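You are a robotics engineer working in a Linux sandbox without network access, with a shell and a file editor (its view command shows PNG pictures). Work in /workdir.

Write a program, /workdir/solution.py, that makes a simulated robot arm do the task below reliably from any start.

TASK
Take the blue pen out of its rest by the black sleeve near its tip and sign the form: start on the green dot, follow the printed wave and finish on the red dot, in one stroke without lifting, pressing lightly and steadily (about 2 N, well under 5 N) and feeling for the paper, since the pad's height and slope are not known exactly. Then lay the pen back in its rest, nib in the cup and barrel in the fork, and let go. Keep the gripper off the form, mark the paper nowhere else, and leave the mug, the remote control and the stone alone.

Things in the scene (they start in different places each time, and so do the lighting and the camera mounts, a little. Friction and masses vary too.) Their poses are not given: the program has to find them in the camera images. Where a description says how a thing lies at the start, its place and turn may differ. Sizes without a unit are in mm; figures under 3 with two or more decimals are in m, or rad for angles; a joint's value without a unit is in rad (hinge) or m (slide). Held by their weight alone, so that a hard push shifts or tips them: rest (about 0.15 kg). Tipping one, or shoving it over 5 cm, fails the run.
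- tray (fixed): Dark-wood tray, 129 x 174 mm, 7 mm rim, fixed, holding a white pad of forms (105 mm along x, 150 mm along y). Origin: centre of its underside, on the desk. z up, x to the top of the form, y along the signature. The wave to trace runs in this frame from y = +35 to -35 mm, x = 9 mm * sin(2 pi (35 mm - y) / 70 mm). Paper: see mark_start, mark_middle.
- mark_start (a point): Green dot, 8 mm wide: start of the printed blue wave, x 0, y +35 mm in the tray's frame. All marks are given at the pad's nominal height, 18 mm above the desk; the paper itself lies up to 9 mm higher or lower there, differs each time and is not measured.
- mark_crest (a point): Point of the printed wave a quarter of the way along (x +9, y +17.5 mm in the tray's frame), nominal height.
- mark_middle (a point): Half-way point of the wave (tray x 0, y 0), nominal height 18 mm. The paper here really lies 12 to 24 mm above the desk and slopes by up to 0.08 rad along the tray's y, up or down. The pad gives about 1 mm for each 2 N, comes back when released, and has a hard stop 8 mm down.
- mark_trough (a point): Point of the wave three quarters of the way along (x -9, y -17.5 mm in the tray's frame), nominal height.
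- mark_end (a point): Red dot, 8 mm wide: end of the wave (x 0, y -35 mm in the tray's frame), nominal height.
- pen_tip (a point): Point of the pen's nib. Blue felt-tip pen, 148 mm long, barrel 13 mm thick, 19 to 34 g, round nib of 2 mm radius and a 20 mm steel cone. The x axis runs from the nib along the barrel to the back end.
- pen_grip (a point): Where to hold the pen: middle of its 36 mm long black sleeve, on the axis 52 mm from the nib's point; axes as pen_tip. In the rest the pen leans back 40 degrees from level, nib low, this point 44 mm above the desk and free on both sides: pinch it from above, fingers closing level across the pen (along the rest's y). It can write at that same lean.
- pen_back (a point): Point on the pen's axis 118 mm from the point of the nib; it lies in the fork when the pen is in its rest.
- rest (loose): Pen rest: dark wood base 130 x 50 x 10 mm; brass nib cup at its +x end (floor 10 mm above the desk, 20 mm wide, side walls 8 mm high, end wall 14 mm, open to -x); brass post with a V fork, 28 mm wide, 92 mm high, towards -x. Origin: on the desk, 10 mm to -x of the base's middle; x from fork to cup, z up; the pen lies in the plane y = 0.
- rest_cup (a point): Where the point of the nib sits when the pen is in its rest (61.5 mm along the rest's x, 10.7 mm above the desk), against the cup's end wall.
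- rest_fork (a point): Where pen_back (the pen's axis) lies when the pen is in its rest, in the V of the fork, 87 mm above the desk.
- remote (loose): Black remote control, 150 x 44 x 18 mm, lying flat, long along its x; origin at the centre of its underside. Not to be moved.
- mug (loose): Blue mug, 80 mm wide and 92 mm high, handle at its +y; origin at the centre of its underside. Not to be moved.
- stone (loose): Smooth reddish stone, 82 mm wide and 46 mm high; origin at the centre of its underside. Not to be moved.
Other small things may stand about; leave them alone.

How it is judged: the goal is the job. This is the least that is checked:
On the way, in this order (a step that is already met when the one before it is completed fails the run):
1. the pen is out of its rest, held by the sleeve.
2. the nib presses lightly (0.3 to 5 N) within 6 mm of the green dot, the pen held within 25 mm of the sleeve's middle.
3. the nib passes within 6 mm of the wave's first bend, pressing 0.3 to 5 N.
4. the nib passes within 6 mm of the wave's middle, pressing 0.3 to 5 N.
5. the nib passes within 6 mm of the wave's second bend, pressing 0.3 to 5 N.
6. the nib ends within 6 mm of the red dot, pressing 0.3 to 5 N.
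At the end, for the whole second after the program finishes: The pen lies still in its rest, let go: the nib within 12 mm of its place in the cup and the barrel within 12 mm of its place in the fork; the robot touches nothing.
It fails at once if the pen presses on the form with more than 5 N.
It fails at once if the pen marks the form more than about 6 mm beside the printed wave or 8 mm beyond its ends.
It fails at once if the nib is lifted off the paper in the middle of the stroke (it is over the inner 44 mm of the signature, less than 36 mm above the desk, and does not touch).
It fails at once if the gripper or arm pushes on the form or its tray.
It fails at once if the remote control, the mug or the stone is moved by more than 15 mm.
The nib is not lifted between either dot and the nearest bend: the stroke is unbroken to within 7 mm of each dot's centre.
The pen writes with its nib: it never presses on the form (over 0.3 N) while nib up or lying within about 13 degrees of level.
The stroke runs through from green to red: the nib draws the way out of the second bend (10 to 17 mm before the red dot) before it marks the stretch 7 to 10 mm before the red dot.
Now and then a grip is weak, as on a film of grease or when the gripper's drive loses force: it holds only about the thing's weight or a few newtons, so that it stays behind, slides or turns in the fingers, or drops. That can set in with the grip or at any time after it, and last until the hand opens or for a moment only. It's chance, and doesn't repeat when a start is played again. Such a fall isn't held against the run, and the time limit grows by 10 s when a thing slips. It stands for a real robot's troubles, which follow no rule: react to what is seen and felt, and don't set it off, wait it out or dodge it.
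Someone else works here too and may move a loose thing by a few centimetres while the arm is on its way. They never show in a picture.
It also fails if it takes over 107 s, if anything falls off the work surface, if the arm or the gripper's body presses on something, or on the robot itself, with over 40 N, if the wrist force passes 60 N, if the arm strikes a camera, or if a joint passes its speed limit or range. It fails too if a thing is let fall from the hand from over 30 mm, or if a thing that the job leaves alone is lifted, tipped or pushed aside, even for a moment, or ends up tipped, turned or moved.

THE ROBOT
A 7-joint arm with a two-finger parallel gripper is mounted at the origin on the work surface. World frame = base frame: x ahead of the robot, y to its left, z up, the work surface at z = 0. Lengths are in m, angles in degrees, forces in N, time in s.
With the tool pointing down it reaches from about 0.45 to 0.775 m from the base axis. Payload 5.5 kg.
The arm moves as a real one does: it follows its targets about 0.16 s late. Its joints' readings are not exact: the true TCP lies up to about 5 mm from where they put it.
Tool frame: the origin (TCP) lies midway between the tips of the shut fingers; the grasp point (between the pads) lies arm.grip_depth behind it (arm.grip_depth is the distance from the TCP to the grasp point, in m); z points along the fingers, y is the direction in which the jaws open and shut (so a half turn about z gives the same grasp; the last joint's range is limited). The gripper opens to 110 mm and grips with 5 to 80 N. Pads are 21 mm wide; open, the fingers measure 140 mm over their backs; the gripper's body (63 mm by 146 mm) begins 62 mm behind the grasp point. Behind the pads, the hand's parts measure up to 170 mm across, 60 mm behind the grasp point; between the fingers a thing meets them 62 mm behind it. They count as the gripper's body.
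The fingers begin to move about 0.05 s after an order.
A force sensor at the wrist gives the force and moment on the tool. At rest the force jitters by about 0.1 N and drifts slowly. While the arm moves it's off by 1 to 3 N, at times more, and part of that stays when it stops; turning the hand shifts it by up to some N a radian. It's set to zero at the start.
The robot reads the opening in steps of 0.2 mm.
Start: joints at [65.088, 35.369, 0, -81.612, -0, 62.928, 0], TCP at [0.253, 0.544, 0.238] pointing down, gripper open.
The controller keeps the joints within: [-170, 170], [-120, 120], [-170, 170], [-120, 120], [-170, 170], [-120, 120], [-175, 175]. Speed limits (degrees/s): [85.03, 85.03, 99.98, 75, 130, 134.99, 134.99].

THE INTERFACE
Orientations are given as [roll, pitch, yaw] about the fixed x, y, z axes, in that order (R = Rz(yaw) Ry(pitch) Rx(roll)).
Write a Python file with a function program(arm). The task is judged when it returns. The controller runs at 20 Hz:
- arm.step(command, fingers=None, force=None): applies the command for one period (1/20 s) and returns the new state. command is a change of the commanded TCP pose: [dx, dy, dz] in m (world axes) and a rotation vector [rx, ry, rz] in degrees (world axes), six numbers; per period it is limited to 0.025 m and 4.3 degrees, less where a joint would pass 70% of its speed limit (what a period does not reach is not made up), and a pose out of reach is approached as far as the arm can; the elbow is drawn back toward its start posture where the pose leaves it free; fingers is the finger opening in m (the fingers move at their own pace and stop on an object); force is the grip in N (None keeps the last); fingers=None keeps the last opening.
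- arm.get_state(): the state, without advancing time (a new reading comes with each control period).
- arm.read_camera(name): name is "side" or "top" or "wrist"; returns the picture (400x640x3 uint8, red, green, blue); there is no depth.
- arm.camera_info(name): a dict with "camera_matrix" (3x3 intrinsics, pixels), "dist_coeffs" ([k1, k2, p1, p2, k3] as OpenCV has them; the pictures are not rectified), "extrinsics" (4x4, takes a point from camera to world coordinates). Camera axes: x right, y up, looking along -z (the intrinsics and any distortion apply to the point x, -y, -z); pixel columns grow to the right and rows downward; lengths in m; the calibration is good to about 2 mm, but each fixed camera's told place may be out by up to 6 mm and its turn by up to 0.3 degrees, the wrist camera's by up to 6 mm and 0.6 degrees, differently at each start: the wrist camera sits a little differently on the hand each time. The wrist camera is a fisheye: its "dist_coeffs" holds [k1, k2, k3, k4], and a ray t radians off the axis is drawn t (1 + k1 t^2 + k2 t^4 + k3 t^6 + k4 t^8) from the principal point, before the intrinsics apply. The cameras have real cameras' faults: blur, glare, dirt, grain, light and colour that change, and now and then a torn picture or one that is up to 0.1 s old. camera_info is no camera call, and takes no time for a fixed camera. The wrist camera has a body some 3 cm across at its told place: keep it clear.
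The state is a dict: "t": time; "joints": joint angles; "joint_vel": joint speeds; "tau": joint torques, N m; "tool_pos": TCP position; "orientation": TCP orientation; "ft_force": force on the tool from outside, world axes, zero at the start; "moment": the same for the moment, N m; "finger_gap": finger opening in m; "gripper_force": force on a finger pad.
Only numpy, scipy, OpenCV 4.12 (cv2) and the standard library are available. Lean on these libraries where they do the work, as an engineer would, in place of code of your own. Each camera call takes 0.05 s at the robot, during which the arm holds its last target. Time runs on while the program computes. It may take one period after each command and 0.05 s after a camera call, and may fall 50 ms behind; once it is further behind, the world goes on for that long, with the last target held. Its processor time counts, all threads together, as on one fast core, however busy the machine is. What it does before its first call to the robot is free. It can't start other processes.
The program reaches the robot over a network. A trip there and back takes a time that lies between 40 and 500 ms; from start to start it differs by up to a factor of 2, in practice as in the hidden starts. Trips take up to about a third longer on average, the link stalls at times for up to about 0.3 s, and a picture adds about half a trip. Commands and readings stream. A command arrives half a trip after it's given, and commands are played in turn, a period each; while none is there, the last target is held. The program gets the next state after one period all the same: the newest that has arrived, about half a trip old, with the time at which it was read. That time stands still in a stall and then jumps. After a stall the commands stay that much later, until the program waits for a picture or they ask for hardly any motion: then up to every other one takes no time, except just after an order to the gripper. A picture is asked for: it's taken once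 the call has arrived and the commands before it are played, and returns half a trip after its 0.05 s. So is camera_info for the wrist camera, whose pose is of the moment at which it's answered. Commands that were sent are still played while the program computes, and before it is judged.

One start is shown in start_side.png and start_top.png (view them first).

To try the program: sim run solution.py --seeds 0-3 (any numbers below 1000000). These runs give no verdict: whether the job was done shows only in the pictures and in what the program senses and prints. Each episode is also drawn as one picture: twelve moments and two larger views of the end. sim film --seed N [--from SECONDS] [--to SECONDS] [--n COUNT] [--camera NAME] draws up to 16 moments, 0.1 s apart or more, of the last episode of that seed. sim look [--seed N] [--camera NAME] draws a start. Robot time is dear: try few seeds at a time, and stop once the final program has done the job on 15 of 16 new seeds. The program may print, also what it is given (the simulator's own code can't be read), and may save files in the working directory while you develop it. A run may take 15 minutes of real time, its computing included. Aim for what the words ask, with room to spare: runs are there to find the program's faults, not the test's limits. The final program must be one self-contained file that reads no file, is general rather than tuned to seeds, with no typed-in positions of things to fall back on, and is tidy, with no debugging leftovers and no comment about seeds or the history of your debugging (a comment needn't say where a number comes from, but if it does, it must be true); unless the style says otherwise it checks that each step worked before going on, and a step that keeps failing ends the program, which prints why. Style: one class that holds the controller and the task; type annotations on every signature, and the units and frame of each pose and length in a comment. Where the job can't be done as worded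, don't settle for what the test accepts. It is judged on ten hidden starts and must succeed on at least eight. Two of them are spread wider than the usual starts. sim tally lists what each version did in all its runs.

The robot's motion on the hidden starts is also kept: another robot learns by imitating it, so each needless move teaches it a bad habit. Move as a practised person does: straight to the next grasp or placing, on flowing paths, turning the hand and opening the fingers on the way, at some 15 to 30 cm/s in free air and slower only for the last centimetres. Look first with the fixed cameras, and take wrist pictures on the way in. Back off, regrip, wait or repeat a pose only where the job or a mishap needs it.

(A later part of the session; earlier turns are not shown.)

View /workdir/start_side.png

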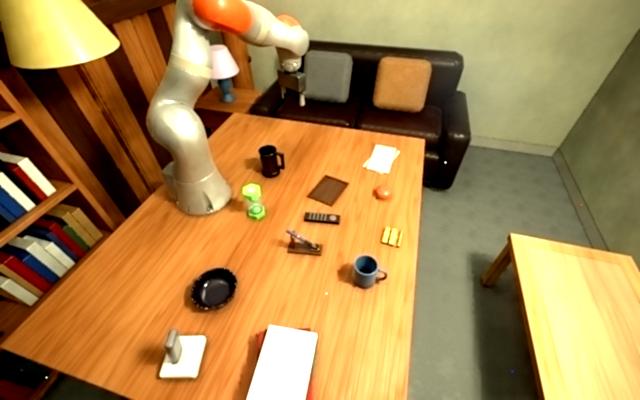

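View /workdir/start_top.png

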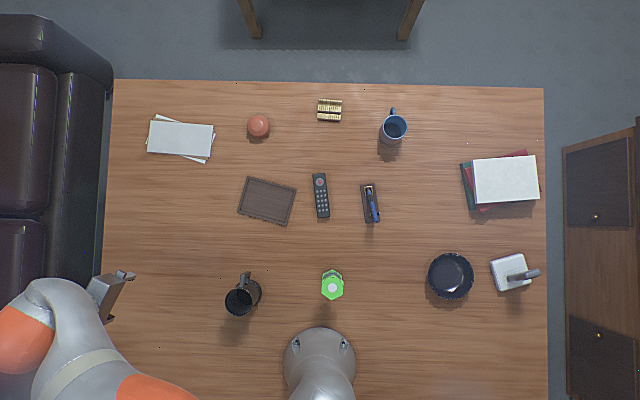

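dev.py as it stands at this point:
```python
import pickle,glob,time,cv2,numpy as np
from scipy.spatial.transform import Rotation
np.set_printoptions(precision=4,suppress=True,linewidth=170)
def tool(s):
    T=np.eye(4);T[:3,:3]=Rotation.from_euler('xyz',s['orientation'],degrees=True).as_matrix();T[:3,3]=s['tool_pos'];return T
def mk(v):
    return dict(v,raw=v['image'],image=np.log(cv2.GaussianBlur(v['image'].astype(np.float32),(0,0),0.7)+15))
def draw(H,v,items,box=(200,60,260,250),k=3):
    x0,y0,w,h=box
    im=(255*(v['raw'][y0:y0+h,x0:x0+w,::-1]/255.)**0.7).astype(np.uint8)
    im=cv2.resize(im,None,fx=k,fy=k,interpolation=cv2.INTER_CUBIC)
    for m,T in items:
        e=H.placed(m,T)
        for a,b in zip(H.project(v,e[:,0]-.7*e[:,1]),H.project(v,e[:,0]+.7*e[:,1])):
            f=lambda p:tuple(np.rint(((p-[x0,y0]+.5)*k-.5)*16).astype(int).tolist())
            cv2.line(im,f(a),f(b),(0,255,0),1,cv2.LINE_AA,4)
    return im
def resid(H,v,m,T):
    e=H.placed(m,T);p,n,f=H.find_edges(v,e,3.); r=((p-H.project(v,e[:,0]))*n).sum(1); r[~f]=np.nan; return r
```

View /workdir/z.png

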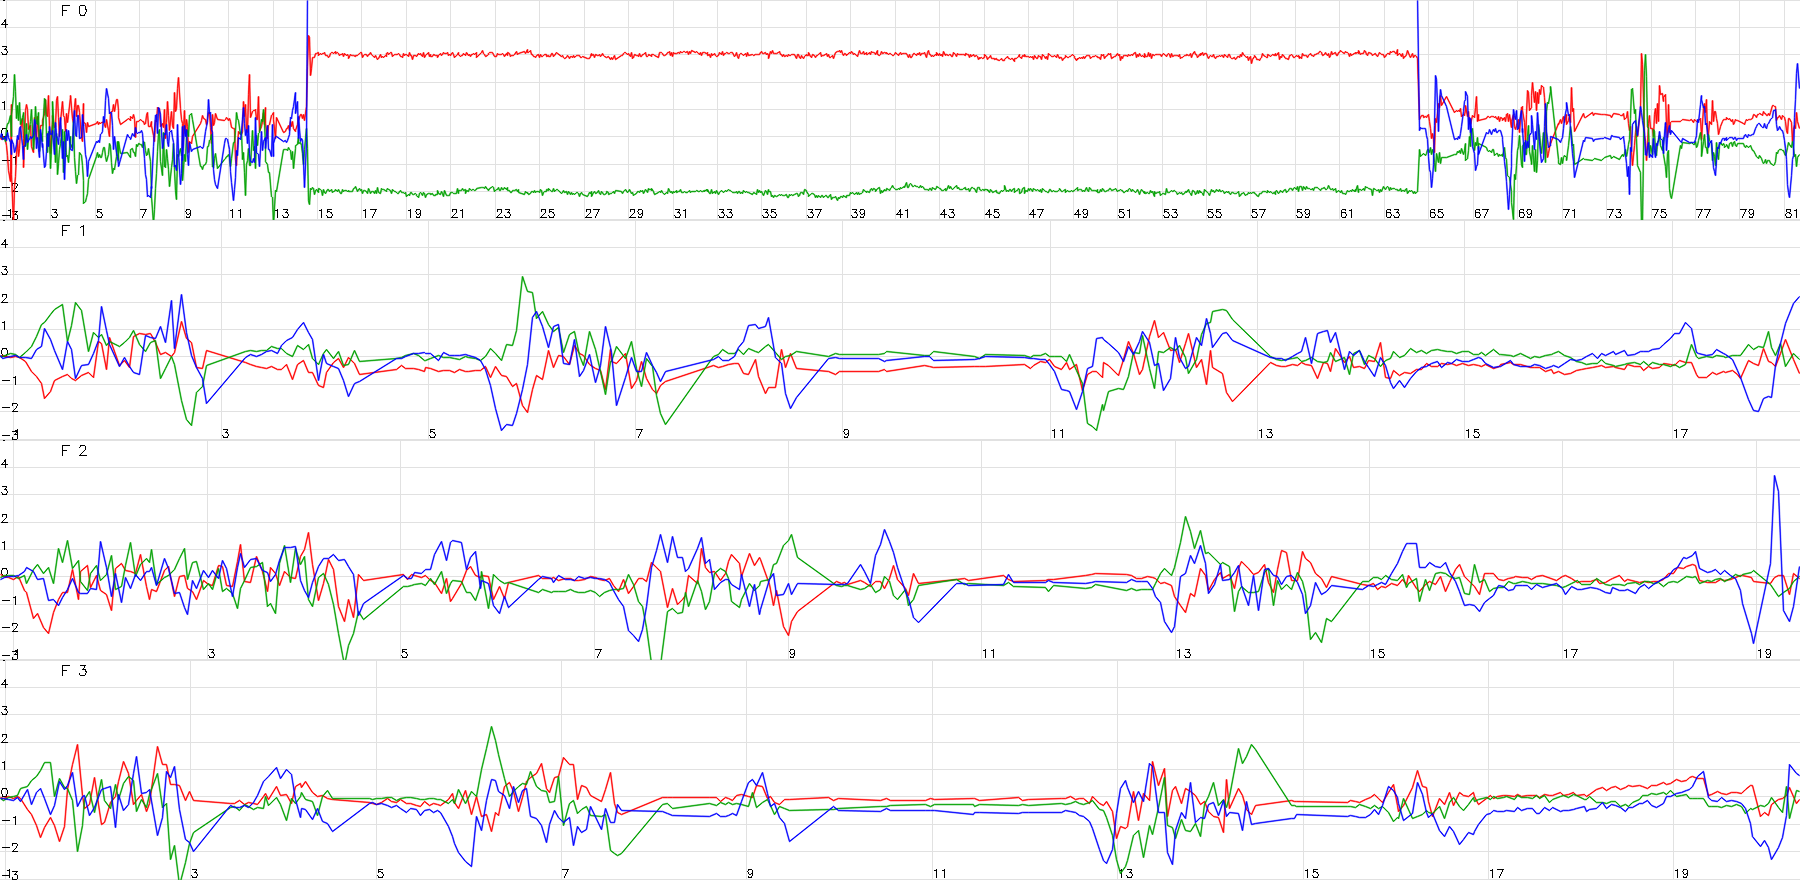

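```bash
cd /workdir; cat > replay.py <<'E'
from dev import *
import types,sys
def load(quiet=False):
    H=types.ModuleType('H'); exec(open('head.py').read()+open('body.py').read(),H.__dict__)
    H.dbg=(lambda *a:None) if quiet else (lambda *a:print(' ',*[np.round(x,4).tolist() if isinstance(x,(float,np.floating,np.ndarray)) else x for x in a])); return H
class Fake:
    grip_depth=.0125
    def __init__(s,D): s.D=D; s.i=0
    def get_state(s): return s.D['views'][s.i]['state']
    def step(s,*a,**k): return s.get_state()
    def camera_info(s,n): return s.D['info'][n]
    def read_camera(s,n): return s.D['views'][s.i]['image']
def signer(H,seed):
    D=pickle.load(open(f'data/s{seed}.pkl','rb')); a=Fake(D); p=H.PenSigner(a); p.survey(); a.i=1; p.calibrate()
    def view(i):
        a.i=i; p.state=a.get_state(); p.target=p.tool(); v=p.look(); v['raw']=D['views'][i]['image']; return v
    return p,view,D
E
for s in 0 1 2 3; do cp data/s$s.pkl data/sa$s.pkl; done
cat > t5.py <<'E'
from replay import *
H=load(); rows=[]
for s in ['a0','a1','a2','a3']:
    p,view,D=signer(H,s); row=[]; B=(275,130,90,185)
    v=view(2); p.sees_pen_seated(); row.append(draw(H,v,[(H.REST_MODEL,p.rest),(H.PEN_MODEL,p.pen)],B,5))
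    v=view(3); P,q=H.refine([v],H.PEN_MODEL,p.pen,(.002,.002,0,0,0,0)); print('take',(H.inv(p.pen)@P)[:3,3],q);row.append(draw(H,v,[(H.PEN_MODEL,P)],B,5))
    p.held=H.inv(p.tool())@P; p.held[1,3]=0; p.held[:3,:3]=p.usual_hold[:3,:3]; h=p.held
    for i in (4,5):
        p.held=h;v=view(i); m=np.concatenate([H.PEN_MODEL,H.CONE_MODEL]); row.append(draw(H,v,[(m,p.tool()@h)],B,5)); r=resid(H,v,m,p.tool()@h);print(r[[0,1,2,14,15,16,8,9,10]].round(1),r[28:].round(1)); p.pen_has_moved(v,i==5)
    rows.append(np.hstack(row))
cv2.imwrite('z.png',np.vstack(rows[:2]))
E
python3 t5.py
```

View /workdir/z.png

```text
  survey 0.6642 0.5552 [0.5914, -0.1925] [0.5397, 0.1875]
  mount [-0.0791, 0.0052, -0.1366] 0.9167
  rest near 4.9833 [0.5917, -0.193, 0.0014] -0.1296 0.6265 0.8889
  seated [0.0001, 0.0013, 0.0] 0.5956 0.8
take [ 0.0004 -0.0005  0.    ] 0.75
[-0.4  0.4  nan -1.   0.3  nan -0.7  0.6  nan] [-0.9 -1.  -1.   0.1  0.1  0.  -0.2 -0.6  0.3  0.3]
  held 9.6417 [0.4217, 0.0743, -0.0037] -0.0121 1.0
[-1.  -1.5  nan -1.6 -1.9  nan -0.9  0.9  nan] [-2.1  nan  nan  0.4  0.3  0.  -0.2 -0.6  0.4  0.4]
  held 10.7583 [0.6842, 0.1222, 0.0089] 0.0372 0.6111
  held far [-0.6812, -0.4021, -0.1746] -0.1636 0.2126 0.7778
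The pen has moved in the fingers.
  survey 0.6385 0.754 [0.429, 0.2648] [0.5181, -0.0975]
  mount [-0.0784, -0.0006, -0.1379] 1.0
  rest near 3.1917 [0.4357, 0.261, 0.0019] 0.2643 0.6088 0.8519
  seated [0.0004, 0.0016, 0.0] 0.5997 0.8
take [-0.     -0.0022  0.    ] 0.875
[-0.1  0.   nan  0.1  0.1  nan -1.   0.1  nan] [-0.4 -0.6 -0.6  0.5  0.4  0.3 -0.1 -0.3  0.5  0.5]
  held 7.65 [0.3261, -0.0458, -0.0003] -0.0305 1.0
[-2.  -2.   nan -1.8 -2.3  nan -1.1  0.2  nan] [-0.6 -0.9 -1.5  0.5  0.4  0.  -0.2 -0.5  0.6  0.6]
  held 8.8333 [0.2132, 0.0767, 0.0001] 0.0222 0.7222
  survey 0.6864 0.7076 [0.6209, -0.1444] [0.5481, 0.1645]
  mount [-0.0804, 0.0052, -0.1393] 0.8333
  rest near 4.9667 [0.6192, -0.1434, 0.0022] 0.0236 0.5769 0.8491
  seated [0.0001, -0.0001, -0.0] 0.5082 0.8333
take [ 0.0005 -0.0004  0.    ] 0.875
[-0.3  0.   nan -0.9 -0.5  nan -1.4  0.1  nan] [-0.3 -0.4 -0.6  0.5  0.4 -0.1 -0.2 -0.4  0.5  0.5]
  held 9.3667 [0.6899, 0.0908, -0.0201] -0.0286 1.0
[-1.1 -1.2  nan -1.  -1.4  nan -1.4  0.4  nan] [-0.4 -0.6 -0.9  0.5  0.4 -0.4 -0.4 -0.6  0.5  0.5]
  held 10.6417 [0.2123, 0.2472, -0.0055] 0.0202 0.8333
  survey 0.6735 0.6009 [0.3992, 0.2103] [0.4081, -0.1799]
  mount [-0.0755, 0.0037, -0.136] 0.8333
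  rest near 3.3833 [0.3996, 0.2182, 0.0016] 0.2156 0.6056 0.8148
  seated [0.0001, -0.0002, 0.0] 0.5457 0.9
take [0.     0.0006 0.    ] 1.0
[ 0.  -0.1  nan  0.   1.3  nan -0.7  0.5  nan] [-0.5 -0.5 -0.6  0.2  0.1  0.1 -0.1 -0.4  0.4  0.2]
  held 8.0333 [0.3194, 0.016, -0.0057] -0.011 1.0
[ 0.1 -0.1  nan -0.1  1.3  nan -0.7  0.5  nan] [-0.4 -0.5 -0.6  0.4  0.1  0.1 -0.1 -0.4  0.5  0.4]
  held 8.4917 [0.3573, 0.0012, -0.0029] 0.0198 1.0
```

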